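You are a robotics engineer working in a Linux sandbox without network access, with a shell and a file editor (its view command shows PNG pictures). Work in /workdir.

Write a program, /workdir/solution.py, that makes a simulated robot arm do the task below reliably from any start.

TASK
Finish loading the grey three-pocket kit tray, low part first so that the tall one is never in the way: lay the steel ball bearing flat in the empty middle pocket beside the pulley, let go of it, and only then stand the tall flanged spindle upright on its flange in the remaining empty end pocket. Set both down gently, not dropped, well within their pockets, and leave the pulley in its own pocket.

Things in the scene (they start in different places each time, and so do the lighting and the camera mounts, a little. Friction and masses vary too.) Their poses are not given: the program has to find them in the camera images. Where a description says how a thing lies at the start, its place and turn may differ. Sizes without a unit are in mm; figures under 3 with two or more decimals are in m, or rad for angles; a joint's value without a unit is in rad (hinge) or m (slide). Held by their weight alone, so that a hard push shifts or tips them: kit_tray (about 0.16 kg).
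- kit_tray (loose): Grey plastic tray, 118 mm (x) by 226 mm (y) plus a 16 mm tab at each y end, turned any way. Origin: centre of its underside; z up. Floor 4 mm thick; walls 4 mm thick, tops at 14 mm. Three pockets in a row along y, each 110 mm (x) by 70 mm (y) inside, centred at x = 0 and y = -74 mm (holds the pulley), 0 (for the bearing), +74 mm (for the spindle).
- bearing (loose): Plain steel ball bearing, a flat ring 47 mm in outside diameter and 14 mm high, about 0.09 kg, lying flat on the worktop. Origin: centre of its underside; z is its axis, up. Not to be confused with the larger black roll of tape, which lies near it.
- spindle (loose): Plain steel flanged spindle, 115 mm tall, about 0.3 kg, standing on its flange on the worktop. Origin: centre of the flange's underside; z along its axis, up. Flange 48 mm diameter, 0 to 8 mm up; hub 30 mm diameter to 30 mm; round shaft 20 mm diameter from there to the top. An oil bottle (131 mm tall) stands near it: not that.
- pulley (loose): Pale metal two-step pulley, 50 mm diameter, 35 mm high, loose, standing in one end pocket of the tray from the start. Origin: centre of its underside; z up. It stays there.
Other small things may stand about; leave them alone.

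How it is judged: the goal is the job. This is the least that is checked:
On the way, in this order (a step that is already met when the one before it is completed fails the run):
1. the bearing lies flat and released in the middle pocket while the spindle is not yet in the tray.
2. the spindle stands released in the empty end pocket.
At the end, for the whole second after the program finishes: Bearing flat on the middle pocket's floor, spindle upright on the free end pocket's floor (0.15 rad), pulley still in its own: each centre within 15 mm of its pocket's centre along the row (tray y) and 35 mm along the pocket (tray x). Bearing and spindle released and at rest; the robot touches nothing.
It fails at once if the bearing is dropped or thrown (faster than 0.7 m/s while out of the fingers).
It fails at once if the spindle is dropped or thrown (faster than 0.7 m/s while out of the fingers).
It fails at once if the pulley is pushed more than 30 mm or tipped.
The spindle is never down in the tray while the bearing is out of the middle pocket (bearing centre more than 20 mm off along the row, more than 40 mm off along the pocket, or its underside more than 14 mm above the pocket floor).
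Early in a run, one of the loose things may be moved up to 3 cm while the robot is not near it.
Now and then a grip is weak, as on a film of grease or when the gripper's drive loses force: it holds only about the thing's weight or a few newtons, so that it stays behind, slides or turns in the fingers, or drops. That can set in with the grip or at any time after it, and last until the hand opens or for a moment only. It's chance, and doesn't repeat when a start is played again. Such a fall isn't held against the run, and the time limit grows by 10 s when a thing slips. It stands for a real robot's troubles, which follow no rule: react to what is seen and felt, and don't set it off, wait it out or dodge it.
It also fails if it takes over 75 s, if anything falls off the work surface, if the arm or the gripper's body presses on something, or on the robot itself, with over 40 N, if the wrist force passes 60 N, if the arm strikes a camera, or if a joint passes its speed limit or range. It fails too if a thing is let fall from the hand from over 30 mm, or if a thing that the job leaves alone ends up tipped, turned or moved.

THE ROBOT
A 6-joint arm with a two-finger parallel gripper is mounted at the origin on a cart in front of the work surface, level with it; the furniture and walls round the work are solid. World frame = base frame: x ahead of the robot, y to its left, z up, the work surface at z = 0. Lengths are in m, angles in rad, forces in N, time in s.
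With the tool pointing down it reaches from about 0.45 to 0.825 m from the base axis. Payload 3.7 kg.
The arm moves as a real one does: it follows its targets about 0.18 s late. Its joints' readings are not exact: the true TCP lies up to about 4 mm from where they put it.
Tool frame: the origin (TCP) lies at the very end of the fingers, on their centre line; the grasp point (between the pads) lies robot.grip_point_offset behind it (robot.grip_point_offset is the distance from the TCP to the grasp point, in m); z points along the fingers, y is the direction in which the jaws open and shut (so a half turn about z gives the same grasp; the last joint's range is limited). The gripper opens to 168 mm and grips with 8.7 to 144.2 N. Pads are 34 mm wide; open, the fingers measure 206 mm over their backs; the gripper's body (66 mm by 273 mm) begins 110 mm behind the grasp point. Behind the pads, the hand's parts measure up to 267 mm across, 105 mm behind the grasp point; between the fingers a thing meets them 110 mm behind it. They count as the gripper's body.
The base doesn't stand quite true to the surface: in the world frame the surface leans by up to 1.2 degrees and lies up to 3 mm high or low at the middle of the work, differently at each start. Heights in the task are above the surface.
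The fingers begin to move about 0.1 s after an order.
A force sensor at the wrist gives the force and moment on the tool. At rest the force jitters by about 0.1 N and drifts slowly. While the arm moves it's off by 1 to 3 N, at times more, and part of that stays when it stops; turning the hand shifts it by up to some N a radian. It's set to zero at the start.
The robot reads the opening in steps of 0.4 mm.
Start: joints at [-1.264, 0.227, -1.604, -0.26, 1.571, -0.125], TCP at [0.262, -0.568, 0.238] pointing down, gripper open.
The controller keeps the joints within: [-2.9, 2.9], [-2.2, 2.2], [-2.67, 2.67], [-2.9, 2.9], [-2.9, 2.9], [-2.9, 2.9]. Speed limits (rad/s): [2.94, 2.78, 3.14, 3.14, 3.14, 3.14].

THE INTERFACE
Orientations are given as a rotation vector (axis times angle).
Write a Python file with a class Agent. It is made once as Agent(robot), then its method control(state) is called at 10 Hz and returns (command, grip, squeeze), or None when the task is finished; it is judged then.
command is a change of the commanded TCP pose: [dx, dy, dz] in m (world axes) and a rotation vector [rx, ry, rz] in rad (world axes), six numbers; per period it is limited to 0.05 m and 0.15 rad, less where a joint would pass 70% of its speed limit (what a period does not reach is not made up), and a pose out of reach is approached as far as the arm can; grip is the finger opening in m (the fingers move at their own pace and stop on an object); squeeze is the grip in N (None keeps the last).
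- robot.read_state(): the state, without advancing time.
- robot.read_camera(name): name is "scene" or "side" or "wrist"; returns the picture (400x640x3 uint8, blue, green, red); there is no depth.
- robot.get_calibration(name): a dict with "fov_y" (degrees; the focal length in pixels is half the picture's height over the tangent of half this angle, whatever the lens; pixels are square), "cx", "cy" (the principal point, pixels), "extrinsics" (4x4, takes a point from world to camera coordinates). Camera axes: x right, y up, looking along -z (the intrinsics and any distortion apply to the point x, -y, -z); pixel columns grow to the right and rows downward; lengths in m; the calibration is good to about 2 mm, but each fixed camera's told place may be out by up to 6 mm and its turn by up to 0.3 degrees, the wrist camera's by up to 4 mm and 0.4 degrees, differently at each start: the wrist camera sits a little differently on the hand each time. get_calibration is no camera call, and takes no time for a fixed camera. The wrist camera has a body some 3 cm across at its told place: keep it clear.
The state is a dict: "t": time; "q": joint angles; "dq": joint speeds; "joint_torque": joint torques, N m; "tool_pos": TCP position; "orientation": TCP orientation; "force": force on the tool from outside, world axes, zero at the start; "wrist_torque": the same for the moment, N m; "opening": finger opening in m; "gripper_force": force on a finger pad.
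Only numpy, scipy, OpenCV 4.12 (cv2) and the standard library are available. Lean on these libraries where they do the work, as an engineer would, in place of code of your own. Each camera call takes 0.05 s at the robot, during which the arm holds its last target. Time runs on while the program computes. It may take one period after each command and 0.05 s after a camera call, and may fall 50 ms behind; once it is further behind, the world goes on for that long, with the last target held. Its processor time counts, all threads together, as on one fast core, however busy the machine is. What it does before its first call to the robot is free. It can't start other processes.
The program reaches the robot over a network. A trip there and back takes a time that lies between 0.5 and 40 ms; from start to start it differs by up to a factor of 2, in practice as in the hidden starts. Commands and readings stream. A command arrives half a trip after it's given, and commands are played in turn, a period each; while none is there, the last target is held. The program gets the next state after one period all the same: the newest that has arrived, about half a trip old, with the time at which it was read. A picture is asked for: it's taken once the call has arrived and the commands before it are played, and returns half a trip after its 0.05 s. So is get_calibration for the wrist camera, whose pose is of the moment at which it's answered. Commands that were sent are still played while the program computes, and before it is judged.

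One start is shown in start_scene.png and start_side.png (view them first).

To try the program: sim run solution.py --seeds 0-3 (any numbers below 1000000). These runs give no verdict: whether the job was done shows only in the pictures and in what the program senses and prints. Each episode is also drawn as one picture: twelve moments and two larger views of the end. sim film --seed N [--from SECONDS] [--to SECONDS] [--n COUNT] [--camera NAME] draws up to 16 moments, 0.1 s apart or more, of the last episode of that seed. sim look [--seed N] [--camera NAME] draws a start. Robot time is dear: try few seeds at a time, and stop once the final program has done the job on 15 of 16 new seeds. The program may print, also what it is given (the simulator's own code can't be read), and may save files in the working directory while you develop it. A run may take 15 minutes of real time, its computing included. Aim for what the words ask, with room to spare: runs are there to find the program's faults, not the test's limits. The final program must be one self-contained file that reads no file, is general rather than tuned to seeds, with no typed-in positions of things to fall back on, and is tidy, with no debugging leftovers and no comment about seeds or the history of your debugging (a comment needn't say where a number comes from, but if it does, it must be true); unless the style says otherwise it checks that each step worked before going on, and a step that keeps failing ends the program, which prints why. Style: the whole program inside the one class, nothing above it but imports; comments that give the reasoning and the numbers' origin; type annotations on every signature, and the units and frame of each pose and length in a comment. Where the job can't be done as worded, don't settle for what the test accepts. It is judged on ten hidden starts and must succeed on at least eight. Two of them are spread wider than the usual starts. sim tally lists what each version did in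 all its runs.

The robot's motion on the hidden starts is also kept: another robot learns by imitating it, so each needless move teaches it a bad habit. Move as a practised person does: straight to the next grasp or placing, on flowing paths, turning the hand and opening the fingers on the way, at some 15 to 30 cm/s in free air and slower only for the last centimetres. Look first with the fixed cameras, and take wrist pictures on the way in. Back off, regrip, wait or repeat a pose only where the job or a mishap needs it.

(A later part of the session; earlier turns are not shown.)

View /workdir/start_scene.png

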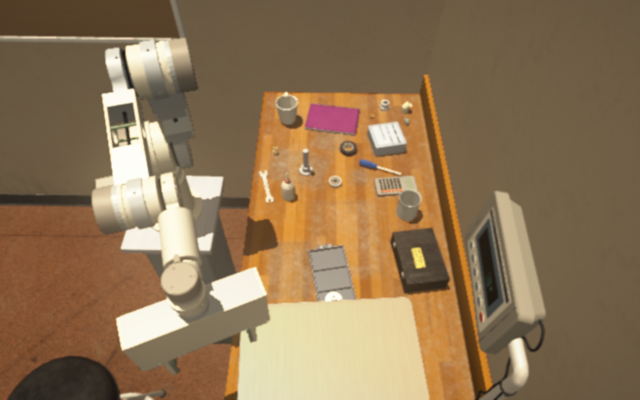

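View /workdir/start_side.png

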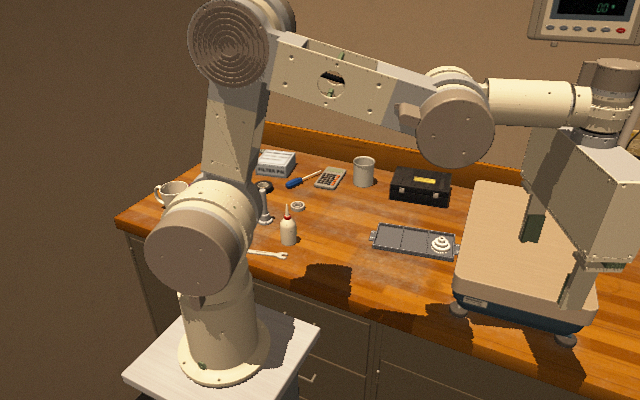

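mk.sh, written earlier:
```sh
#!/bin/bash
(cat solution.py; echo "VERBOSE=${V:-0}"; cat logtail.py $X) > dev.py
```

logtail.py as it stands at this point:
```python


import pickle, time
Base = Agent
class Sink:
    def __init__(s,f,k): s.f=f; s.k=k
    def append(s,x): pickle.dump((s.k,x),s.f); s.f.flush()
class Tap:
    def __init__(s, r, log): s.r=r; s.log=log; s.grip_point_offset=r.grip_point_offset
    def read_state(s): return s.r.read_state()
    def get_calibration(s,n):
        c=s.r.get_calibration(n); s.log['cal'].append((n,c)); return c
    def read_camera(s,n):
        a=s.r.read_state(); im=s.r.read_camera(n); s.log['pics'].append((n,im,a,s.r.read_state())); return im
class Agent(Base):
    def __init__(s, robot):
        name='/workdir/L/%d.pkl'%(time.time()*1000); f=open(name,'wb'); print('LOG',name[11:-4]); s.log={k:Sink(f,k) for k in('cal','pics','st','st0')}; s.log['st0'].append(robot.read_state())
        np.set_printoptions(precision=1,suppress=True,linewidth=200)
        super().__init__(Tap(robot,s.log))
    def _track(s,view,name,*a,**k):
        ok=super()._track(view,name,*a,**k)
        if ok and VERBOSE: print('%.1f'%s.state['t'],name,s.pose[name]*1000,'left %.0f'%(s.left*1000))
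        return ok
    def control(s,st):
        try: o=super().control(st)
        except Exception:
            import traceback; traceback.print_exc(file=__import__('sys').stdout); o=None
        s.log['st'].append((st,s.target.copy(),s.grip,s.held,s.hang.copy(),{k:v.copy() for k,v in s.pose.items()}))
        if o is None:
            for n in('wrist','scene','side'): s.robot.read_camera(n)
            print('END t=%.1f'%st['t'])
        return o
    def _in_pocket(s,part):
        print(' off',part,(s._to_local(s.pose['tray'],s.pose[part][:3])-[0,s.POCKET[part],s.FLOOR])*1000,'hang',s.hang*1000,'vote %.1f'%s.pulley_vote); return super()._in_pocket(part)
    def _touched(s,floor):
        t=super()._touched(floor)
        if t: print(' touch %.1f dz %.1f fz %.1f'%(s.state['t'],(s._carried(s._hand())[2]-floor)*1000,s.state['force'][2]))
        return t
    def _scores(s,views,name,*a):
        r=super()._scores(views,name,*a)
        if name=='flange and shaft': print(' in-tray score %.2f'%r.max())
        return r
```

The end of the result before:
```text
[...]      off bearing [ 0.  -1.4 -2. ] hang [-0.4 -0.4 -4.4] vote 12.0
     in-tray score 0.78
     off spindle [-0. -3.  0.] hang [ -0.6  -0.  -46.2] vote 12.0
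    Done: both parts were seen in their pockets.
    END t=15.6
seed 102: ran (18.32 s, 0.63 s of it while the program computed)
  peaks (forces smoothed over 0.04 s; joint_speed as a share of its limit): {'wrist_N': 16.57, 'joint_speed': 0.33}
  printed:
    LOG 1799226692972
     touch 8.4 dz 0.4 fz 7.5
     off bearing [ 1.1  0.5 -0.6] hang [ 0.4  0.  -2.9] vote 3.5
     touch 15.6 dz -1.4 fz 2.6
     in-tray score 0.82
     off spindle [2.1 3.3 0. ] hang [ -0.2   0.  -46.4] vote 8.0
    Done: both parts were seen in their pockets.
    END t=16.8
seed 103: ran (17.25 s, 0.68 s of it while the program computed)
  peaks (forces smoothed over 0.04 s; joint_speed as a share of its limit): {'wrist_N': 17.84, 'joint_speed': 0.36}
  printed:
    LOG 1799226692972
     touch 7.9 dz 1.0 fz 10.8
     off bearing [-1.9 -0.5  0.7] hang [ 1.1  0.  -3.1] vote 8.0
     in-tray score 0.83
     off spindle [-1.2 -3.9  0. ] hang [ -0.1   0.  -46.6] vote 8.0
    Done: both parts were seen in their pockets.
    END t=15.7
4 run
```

```bash
cd /workdir; ls -lt L | head -5; sed -i "s|name='/workdir/L/%d.pkl'%(time.time()\*1000)|name='/workdir/L/%d.pkl'%(time.time()*1000+int.from_bytes(__import__('os').urandom(2),'big')%900)|" logtail.py; sim film --seed 100 --from 12 --to 18 --n 12 --camera wrist; cat sh.py; ls -t | head
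```

```text
total 694652
-rw-r--r-- 1 agent agent 22518718 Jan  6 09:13 1799226692973.pkl
-rw-r--r-- 1 agent agent 18636182 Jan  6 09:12 1799226692972.pkl
-rw-r--r-- 1 agent agent 34158800 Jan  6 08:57 1799225732080.pkl
-rw-r--r-- 1 agent agent 34946076 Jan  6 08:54 1799225575993.pkl
picture: /workdir/pics/part_1_100.png
from u import *
import sys
F=sorted(glob.glob('L/*.pkl')); f=F[int(sys.argv[1])] if len(sys.argv[1])<6 else 'L/%s.pkl'%sys.argv[1]
L=load(f); t0,t1=(float(sys.argv[2]),float(sys.argv[3])) if len(sys.argv)>2 else (0,99)
np.set_printoptions(precision=1)
for st,tg,g,h,hang,P in L['st']:
    if t0<=st['t']<=t1: print('%.2f'%st['t'],st['tool_pos']*1e3,tg*1e3,'F',st['force'],'op %.1f/%.0f gf %.0f'%(st['opening']*1e3,g*1e3,st['gripper_force']),h)
I=[cv2.putText(p[1].copy(),'%.1f z%.0f'%(p[2]['t'],p[2]['tool_pos'][2]*1e3),(5,390),0,.9,(0,0,0),2) for p in L['pics'] if t0<=p[2]['t']<=t1][-12:]
while len(I)%3: I.append(I[0]*0)
cv2.imwrite(sys.argv[4] if len(sys.argv)>4 else 'a.png',np.vstack([np.hstack(I[i:i+3]) for i in range(0,len(I),3)]))
pics
logtail.py
a.png
b.png
L
dev.py
solution.py
injC.py
C.txt
B.txt
```

View /workdir/pics/part_1_100.png

```bash
cd /workdir; cat u.py; python3 sh.py 1799226692973 7 22 | head -170; ls -lt pics | head
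```

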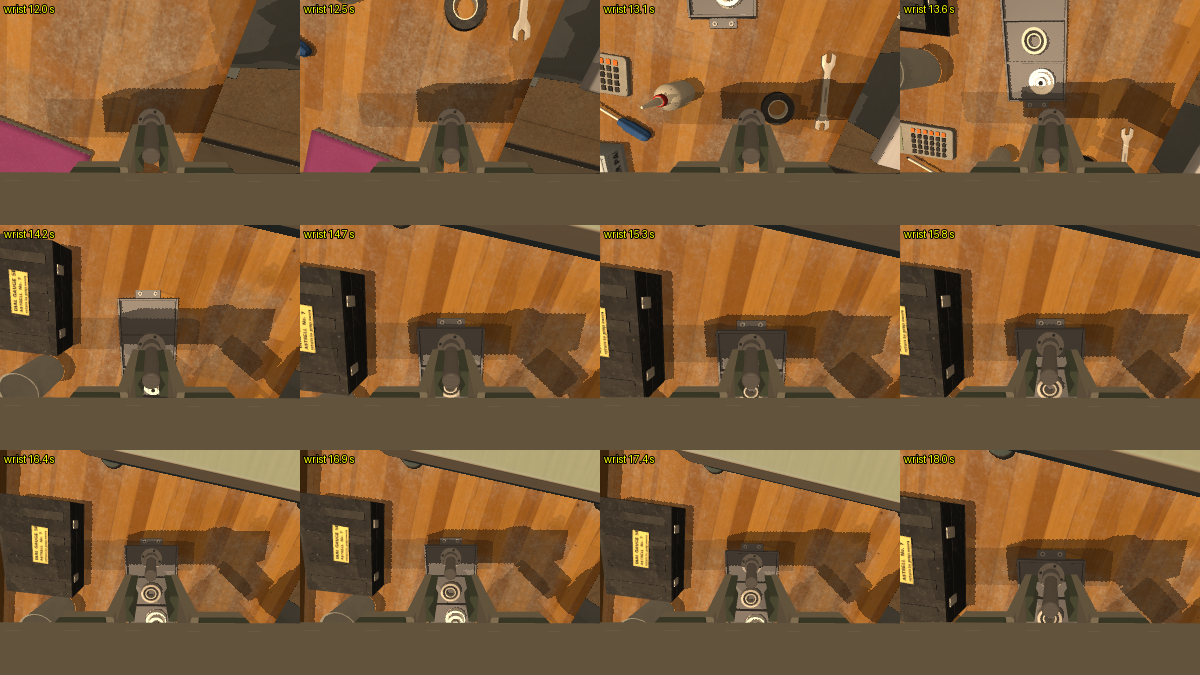

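```text
import numpy as np, cv2, pickle, glob
from scipy.spatial.transform import Rotation as Ro
np.set_printoptions(precision=4,suppress=True,linewidth=160)
def Pm(c):
    f=200/np.tan(np.radians(c['fov_y'])/2)
    K=np.array([[f,0,c['cx']],[0,f,c['cy']],[0,0,1]])
    return K@np.diag([1,-1,-1])@np.array(c['extrinsics'])[:3]
def rect(img,c,z=0,x0=.3,x1=1.0,y0=-.45,y1=.55,s=.001):
    P=Pm(c); A=np.array([[s,0,x0],[0,-s,y1],[0,0,z],[0,0,1]])
    return cv2.warpPerspective(img,P@A,(int((x1-x0)/s),int((y1-y0)/s)),flags=cv2.INTER_CUBIC|cv2.WARP_INVERSE_MAP)
def ray(c,u,v):
    P=Pm(c); o=-np.linalg.solve(P[:,:3],P[:,3]); d=np.linalg.solve(P[:,:3],[u,v,1]); return o,d/np.linalg.norm(d)
def tri(*a):
    A=np.zeros((3,3));b=np.zeros(3)
    for c,u,v in a:
        o,d=ray(c,u,v); M=np.eye(3)-np.outer(d,d);A+=M;b+=M@o
    return np.linalg.solve(A,b)

def load(f):
    L={k:[] for k in('cal','pics','st','st0')}; h=open(f,'rb')
    while True:
        try: k,x=pickle.load(h)
        except Exception: break
        L[k].append(x)
    L['cal']=dict(L['cal'][::-1]); L['st0']=L['st0'][0]; return L
total 51472
-rw-r--r-- 1 agent agent 864285 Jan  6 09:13 part_1_100.png
-rw-r--r-- 1 agent agent 903215 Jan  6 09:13 film_70_103.png
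-rw-r--r-- 1 agent agent 796217 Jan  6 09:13 film_70_102.png
-rw-r--r-- 1 agent agent 895070 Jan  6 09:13 film_70_101.png
-rw-r--r-- 1 agent agent 851947 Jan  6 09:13 film_70_100.png
-rw-r--r-- 1 agent agent 902275 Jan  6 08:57 film_66_9.png
-rw-r--r-- 1 agent agent 869261 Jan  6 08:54 film_65_9.png
-rw-r--r-- 1 agent agent 877892 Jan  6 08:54 film_64_8.png
-rw-r--r-- 1 agent agent 869059 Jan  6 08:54 film_63_7.png
Traceback (most recent call last):
  File "/workdir/sh.py", line 10, in <module>
    cv2.imwrite(sys.argv[4] if len(sys.argv)>4 else 'a.png',np.vstack([np.hstack(I[i:i+3]) for i in range(0,len(I),3)]))
                                                            ~~~~~~~~~^^^^^^^^^^^^^^^^^^^^^^^^^^^^^^^^^^^^^^^^^^^^^^^^^^
ValueError: need at least one array to concatenate
```

```bash
cd /workdir; rm L/179922669297*.pkl; V=1 ./mk.sh; sim run dev.py --seeds 100 | grep -v drawn; python3 sh.py -1 13.5 17.5
```

```text
seed 100: ran (22.07 s, 0.7 s of it while the program computed)
  peaks (forces smoothed over 0.04 s; joint_speed as a share of its limit): {'wrist_N': 16.56, 'joint_speed': 0.31}
  printed:
    LOG 1799226820194
    3.2 tray [ 585.2 -144.8   -0.5 3411.9] left 240
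    3.7 bearing [577.  190.1  -8.6 -32. ] left 113
    4.0 bearing [575.4 186.3  -6.9 -51.5] left 39
    4.6 bearing [576.  185.   -3.5 -50.6] left 0
    6.3 tray [ 585.6 -151.    -2.2 3412.7] left 148
    6.6 tray [ 586.5 -153.6   -3.2 3411.9] left 68
    7.0 tray [ 585.2 -148.2   -4.8 3413. ] left 19
     touch 7.7 dz 1.7 fz 5.2
    8.0 tray [ 585.1 -147.8   -3.3 3413.5] left 0
    8.0 bearing [ 586.7 -149.6    1.4   12.6] left 0
     off bearing [-1.1  2.1  0.8] hang [-0.1 -0.3 -3.2] vote 12.0
    10.3 spindle [ 354.3  328.7   -3.5 -111.7] left 136
    13.5 tray [ 586.6 -152.9   -3.1 3412.2] left 239
    13.8 tray [ 585.9 -149.4   -3.  3412.2] left 132
    14.2 tray [ 585.8 -150.    -3.1 3409.6] left 47
     touch 15.3 dz -2.8 fz 10.1
    16.5 tray [ 584.7 -147.4   -3.  3411.4] left 0
     in-tray score 0.76
    16.5 spindle [ 609. -231.    1.    0.] left 0
     off spindle [-1.2 13.1  0. ] hang [ -0.4  -0.  -46.4] vote 12.0
    At 16.5 s the spindle was not seen sitting in its pocket.
    16.6 tray [ 584.6 -147.5   -2.9 3411.7] left 0
     in-tray score 0.76
    16.6 spindle [ 609.  -232.     1.1    0. ] left 0
     off spindle [-1. 14.  0.] hang [ -0.4  -0.  -46.4] vote 12.0
    16.9 tray [ 584.8 -147.7   -2.8 3412.2] left 100
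     in-tray score 0.76
    16.9 spindle [ 609.  -232.     1.2    0. ] left 100
    18.5 tray [ 585.2 -148.1   -2.8 3409.6] left 34
    18.9 tray [ 585.  -147.8   -2.6 3412.1] left 12
     touch 19.3 dz -0.2 fz 9.9
    20.5 tray [ 584.4 -147.5   -2.5 3413.1] left 0
     in-tray score 0.62
    20.5 spindle [ 605.4 -217.5    1.5    0. ] left 0
     off spindle [-1.4 -0.9  0. ] hang [ -0.7  -0.  -47.1] vote 12.0
    Done: both parts were seen in their pockets.
    END t=20.5
1 run
13.63 [517.9 -25.4 111.3] [  550.7  -101.    110.7 -1300.4] F [ 1.   1.1 -1.6] op 19.1/0 gf 50 spindle
13.73 [528.9 -49.6 112.5] [  567.   -137.9   109.7 -1300.3] F [-0.6  1.8 -1.5] op 19.1/0 gf 50 spindle
13.83 [542.5 -78.5 113.9] [  582.1  -170.8   106.1 -1300.3] F [ 1.5  1.7 -1.6] op 19.1/0 gf 50 spindle
14.00 [ 562.5 -126.4  111.8] [  591.4  -190.6   101.  -1300.2] F [-0.4 -1.9 -3.1] op 19.1/0 gf 50 spindle
14.10 [ 573.2 -149.6  110.7] [  600.4  -209.5    90.6 -1300.2] F [ 0.5  0.1 -0.8] op 19.1/0 gf 50 spindle
14.20 [ 584.8 -173.7  107.8] [  604.9  -220.     75.5 -1301.8] F [ 0.5 -1.  -1.2] op 19.1/0 gf 50 spindle
14.36 [ 596.1 -202.    94.8] [  605.5  -221.7    63.1 -1302.7] F [-0.8 -1.2 -3. ] op 19.1/0 gf 50 spindle
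14.46 [ 601.2 -212.4   86.3] [  605.5  -221.7    53.5 -1302.8] F [ 0.6 -1.9 -1. ] op 19.1/0 gf 50 spindle
14.56 [ 604.  -218.7   74.7] [  605.5  -221.7    48.1 -1302.8] F [ 0.2 -1.7 -1.7] op 19.4/0 gf 10 spindle
14.66 [ 604.9 -221.    63. ] [  605.5  -221.7    47.3 -1302.8] F [-0.7 -0.5 -2.9] op 19.4/0 gf 10 spindle
14.76 [ 605.5 -221.6   54.9] [  605.5  -221.7    45.9 -1302.8] F [-0.1  0.6 -2.8] op 19.4/0 gf 10 spindle
14.86 [ 605.5 -221.6   50.6] [  605.5  -221.7    44.5 -1302.8] F [-1.2  0.4 -2.4] op 19.4/0 gf 10 spindle
14.96 [ 606.1 -222.    49.4] [  605.5  -221.7    43.1 -1302.8] F [-0.3  0.2 -1.8] op 19.4/0 gf 10 spindle
15.06 [ 606.4 -222.3   48.2] [  605.5  -221.7    41.7 -1302.8] F [-0.6  0.4 -1.6] op 19.4/0 gf 10 spindle
15.16 [ 606.2 -222.3   46.3] [  605.5  -221.7    40.3 -1302.8] F [-0.8 -0.5 -2.1] op 19.4/0 gf 10 spindle
15.26 [ 606.1 -222.4   44.5] [  605.5  -221.7    45.  -1302.8] F [-2.7  1.4 10.1] op 19.8/40 gf 10 None
15.36 [ 607.  -222.8   44.4] [  605.5  -221.7    45.  -1302.8] F [-3.6  2.5 17.8] op 19.8/40 gf 10 None
15.46 [ 605.9 -222.3   43.7] [  605.5  -221.7    45.  -1302.8] F [-0.2  0.7 -0.3] op 28.0/40 gf 0 None
15.56 [ 605.5 -222.1   44.6] [  605.5  -221.7    48.7 -1302.8] F [-0.1 -0.5  0.6] op 38.1/40 gf 0 None
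15.66 [ 605.4 -222.1   45.5] [  605.5  -221.7    59.4 -1302.8] F [-0.  -0.2  0.5] op 39.6/40 gf 0 None
15.76 [ 604.6 -221.7   46.7] [  605.5  -221.7    77.1 -1302.8] F [-0.4 -0.2 -1. ] op 40.0/40 gf 0 None
15.86 [ 604.2 -221.5   52.5] [  605.5  -221.7    97.7 -1302.8] F [-0.7  0.3 -1.4] op 40.0/40 gf 0 None
15.96 [ 604.6 -221.7   65.4] [  605.5  -221.7   114.2 -1302.8] F [ 0.3 -0.4 -1.7] op 40.0/40 gf 0 None
16.06 [ 605.5 -222.1   83.8] [  605.5  -221.7   126.4 -1302.8] F [-0.  -1.2  0.4] op 40.0/40 gf 0 None
16.16 [ 606.4 -222.6  103.1] [  605.5  -221.7   134.4 -1302.8] F [-1.3  0.2  0.9] op 40.0/40 gf 0 None
16.26 [ 606.9 -222.8  118.9] [  605.5  -221.7   138.  -1302.8] F [-1.1  0.5  1. ] op 40.0/40 gf 0 None
16.36 [ 606.8 -222.8  130.1] [  605.5  -221.7   138.1 -1302.8] F [0.2 0.5 1.8] op 40.0/40 gf 0 None
16.46 [ 606.5 -222.7  136.3] [  605.7  -221.9   137.7 -1302.8] F [ 0.2 -0.   1.4] op 40.0/40 gf 0 None
16.62 [ 605.6 -222.2  137.9] [  607.4  -227.    139.4 -1291.7] F [0.2 0.7 0.1] op 40.0/40 gf 0 None
16.86 [ 605.8 -222.4  138.4] [  608.8  -231.4   143.2 -1284. ] F [-0.5  1.1 -0.3] op 40.0/40 gf 0 None
17.02 [ 607.4 -226.3  140.4] [  609.   -232.    139.5 -1283.9] F [0.2 0.5 0.7] op 40.0/40 gf 0 None
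17.12 [ 608.1 -229.2  141.7] [  609.   -232.    128.6 -1283.9] F [-0.9  0.5  1. ] op 40.0/40 gf 0 None
17.23 [ 609.1 -231.6  141.9] [  609.   -232.    110.7 -1283.9] F [0.3 0.1 1.3] op 40.0/40 gf 0 None
17.32 [ 610.5 -233.   137.2] [  609.   -232.     90.  -1283.9] F [ 0.6 -0.1  2.8] op 40.0/40 gf 0 None
17.43 [ 610.6 -233.1  124.4] [  609.   -232.     73.5 -1283.9] F [-0.7 -0.9  1.9] op 40.0/40 gf 0 None
```

```bash
cd /workdir; cat > t11.py <<'E'
from u import *
import sys
L=load(sorted(glob.glob('L/*.pkl'))[-1])
P=[p for p in L['pics'] if p[0]=='wrist']
print([round(p[2]['t'],2) for p in P])
I=[]
for t in (16.46,20.5):
    p=min(P,key=lambda p:abs(p[2]['t']-t)); im=p[1][150:330,230:410]
    I.append(cv2.resize(np.uint8(np.clip((im/255.)**.7*300,0,255)),None,fx=4,fy=4,interpolation=cv2.INTER_CUBIC))
cv2.imwrite('a.png',np.hstack(I))
E
python3 t11.py
```

View /workdir/a.png

```text
[0.57, 3.22, 3.68, 4.05, 4.61, 6.27, 6.62, 6.99, 7.96, 9.8, 10.26, 12.03, 12.39, 12.75, 13.11, 13.47, 13.83, 14.2, 16.46, 16.62, 16.86, 18.52, 18.88, 20.54, 20.6]
```

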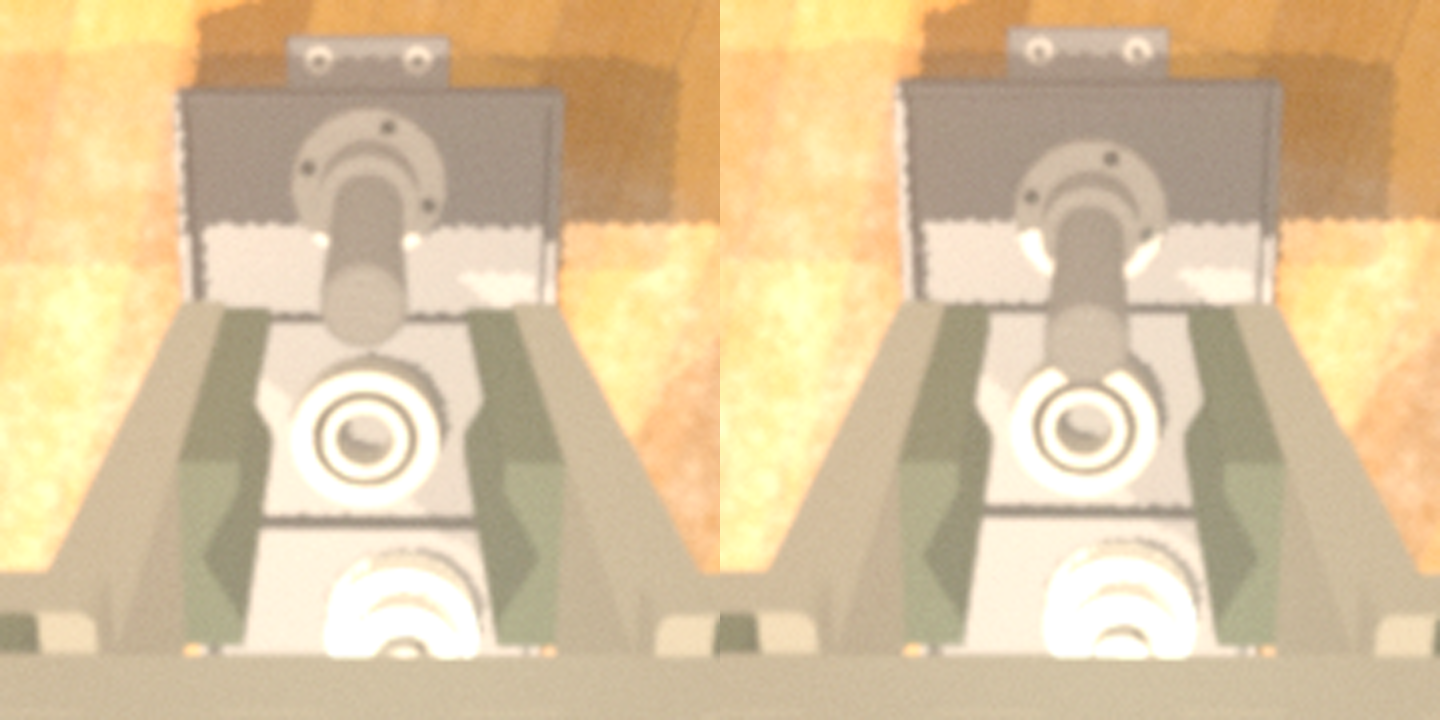

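```bash
cd /workdir; cat > t11.py <<'E'
from u import *
import sys
L=load(sorted(glob.glob('L/*.pkl'))[-1])
P=[p for p in L['pics'] if p[0]=='wrist']
I=[]
for t in (9.8,10.26,12.03,13.47,18.52,18.88):
    p=min(P,key=lambda p:abs(p[2]['t']-t)); im=p[1][:310,160:480]
    I.append(cv2.resize(np.uint8(np.clip((im/255.)**.7*280,0,255)),None,fx=1.8,fy=1.8,interpolation=cv2.INTER_CUBIC))
cv2.imwrite('b.png',np.vstack([np.hstack(I[:3]),np.hstack(I[3:])]))
E
python3 t11.py; python3 sh.py -1 9.5 12.2; cat t10.py | head -40
```

View /workdir/b.png

```text
9.50 [503.6  44.2 163.3] [  470.2   118.4   177.4 -1305.7] F [-0.7  1.6  0.7] op 56.1/56 gf 0 None
9.60 [492.3  70.9 170.4] [  458.6   145.6   181.4 -1306.1] F [ 1.   0.6 -0.1] op 56.1/56 gf 0 None
9.70 [480.9  97.8 176.3] [  443.5   180.9   184.8 -1306.7] F [ 1.1 -1.7  1.2] op 56.1/56 gf 0 None
9.80 [469.3 125.1 181.2] [  428.4   216.2   185.6 -1307.3] F [-0.1  0.1 -0.1] op 56.1/56 gf 0 None
9.96 [450.6 169.2 186.7] [  416.9   242.9   184.2 -1307.7] F [-1.7  1.4  1.9] op 56.1/56 gf 0 None
10.06 [439.3 193.9 187.2] [  406.2   267.9   180.5 -1308.1] F [-1.  -0.5  0.1] op 56.1/56 gf 0 None
10.16 [426.9 221.4 187. ] [  395.    294.1   172.1 -1308.5] F [-0.9 -0.8 -1.4] op 56.1/56 gf 0 None
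10.26 [415.4 248.2 185.3] [  383.3   312.7   159.2 -1308.6] F [-0.5 -0.1 -0.3] op 56.1/56 gf 0 None
10.43 [398.3 285.3 176.3] [  375.    320.9   146.5 -1308.6] F [-1.2  0.9  0.9] op 56.1/56 gf 0 None
10.53 [391.7 300.7 170. ] [  366.3   324.6   127.7 -1308.6] F [-0.1  0.   2.8] op 56.1/56 gf 0 None
10.62 [382.8 313.1 158.8] [  357.1   327.8   103.4 -1308.6] F [-0.5  2.1  0.3] op 56.1/56 gf 0 None
10.72 [374.2 321.1 143.7] [  354.3   328.7    82.9 -1308.6] F [-0.5  0.7  1.7] op 56.1/56 gf 0 None
10.82 [366.1 326.1 124.3] [  354.3   328.7    66.9 -1308.6] F [-0.9  0.3  2.6] op 56.1/56 gf 0 None
10.93 [359.5 328.5 102.7] [  354.3   328.7    55.1 -1308.6] F [-1.6  0.8  1.2] op 56.1/56 gf 0 None
11.03 [356.1 329.   83. ] [  354.3   328.7    47.8 -1308.6] F [0.  1.2 0.4] op 56.1/56 gf 0 None
11.12 [354.8 328.7  67.4] [  354.3   328.7    44.7 -1308.6] F [-0.9  0.4 -1. ] op 56.1/56 gf 0 None
11.22 [354.2 328.4  56.3] [  354.3   328.7    44.5 -1308.6] F [-0.6  0.4 -0.9] op 56.1/56 gf 0 None
11.32 [354.  328.3  49.8] [  354.3   328.7    43.  -1308.6] F [-0.2  0.7 -0.8] op 56.1/56 gf 0 None
11.43 [354.4 328.6  47.4] [  354.3   328.7    41.5 -1308.6] F [ 0.1 -0.1 -0.1] op 56.1/0 gf 0 None
11.53 [355.1 329.   46.7] [  354.3   328.7    41.5 -1308.6] F [0.1 0.9 0.5] op 56.1/0 gf 0 None
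11.62 [355.2 328.9  45.2] [  354.3   328.7    41.5 -1308.6] F [-0.5  0.4  0.2] op 47.5/0 gf 0 None
11.72 [354.7 328.5  43.4] [  354.3   328.7    41.5 -1308.6] F [ 0.2  0.2 -0.7] op 32.9/0 gf 0 None
11.82 [354.6 328.4  42.9] [  354.3   328.7    45.1 -1308.6] F [-1.3  0.5  3.7] op 19.1/0 gf 50 spindle
11.93 [354.7 328.4  42.9] [  355.2   327.     59.1 -1308.6] F [-0.7 -0.2  2.8] op 19.1/0 gf 50 spindle
12.03 [353.2 327.5  43. ] [  362.2   312.2    72.6 -1308.4] F [-0.1  0.6 -4. ] op 19.1/0 gf 50 spindle
12.19 [354.  326.4  55.5] [  372.2   291.4    80.5 -1308.1] F [-0.7  2.5 -0.9] op 19.1/0 gf 50 spindle
from rp import *
import io,contextlib
np.set_printoptions(precision=1)
class R:
    def __init__(s,D): s.D=D
    def read_state(s): return s.D['st']
    def read_camera(s,n): return s.D[n][0]
    def get_calibration(s,n): return s.D[n][1]
res=pickle.load(open('res.pkl','rb'))
class B(solution.Agent):
    def _fit(s,v,n,*a):
        r=super()._fit(v,n,*a)
        if n=='fingers': print(r[0]*1e3,round(r[1],2),end=' ')
        return r
for f in sorted(glob.glob('d/s*')):
    A=B(R(pickle.load(open(f,'rb')))); A._survey(); A._align_wrist_camera(); print([round(np.hypot(*(A.pose[n]-res[f][n])[:2])*1e3) for n in A.pose],round(A.pulley_vote,1))
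for f in sorted(glob.glob('L/*.pkl'))[-6:]:
    A,L,V=replay(f); P=L['st'][-1][5]; o=[]
    for v in V:
        if v.rec[3]!='spindle' and 7<v.t<12 and np.hypot(*(v.hand-P['spindle'])[:2])<.1:
            o.append(A._scores([v],'flange and shaft',P['spindle'],np.mgrid[-0.012:0.0121:0.001, -0.012:0.0121:0.001].reshape(2,-1).T,.002,'colour').max())
    print('empty',np.round(np.array(o)*100))
```

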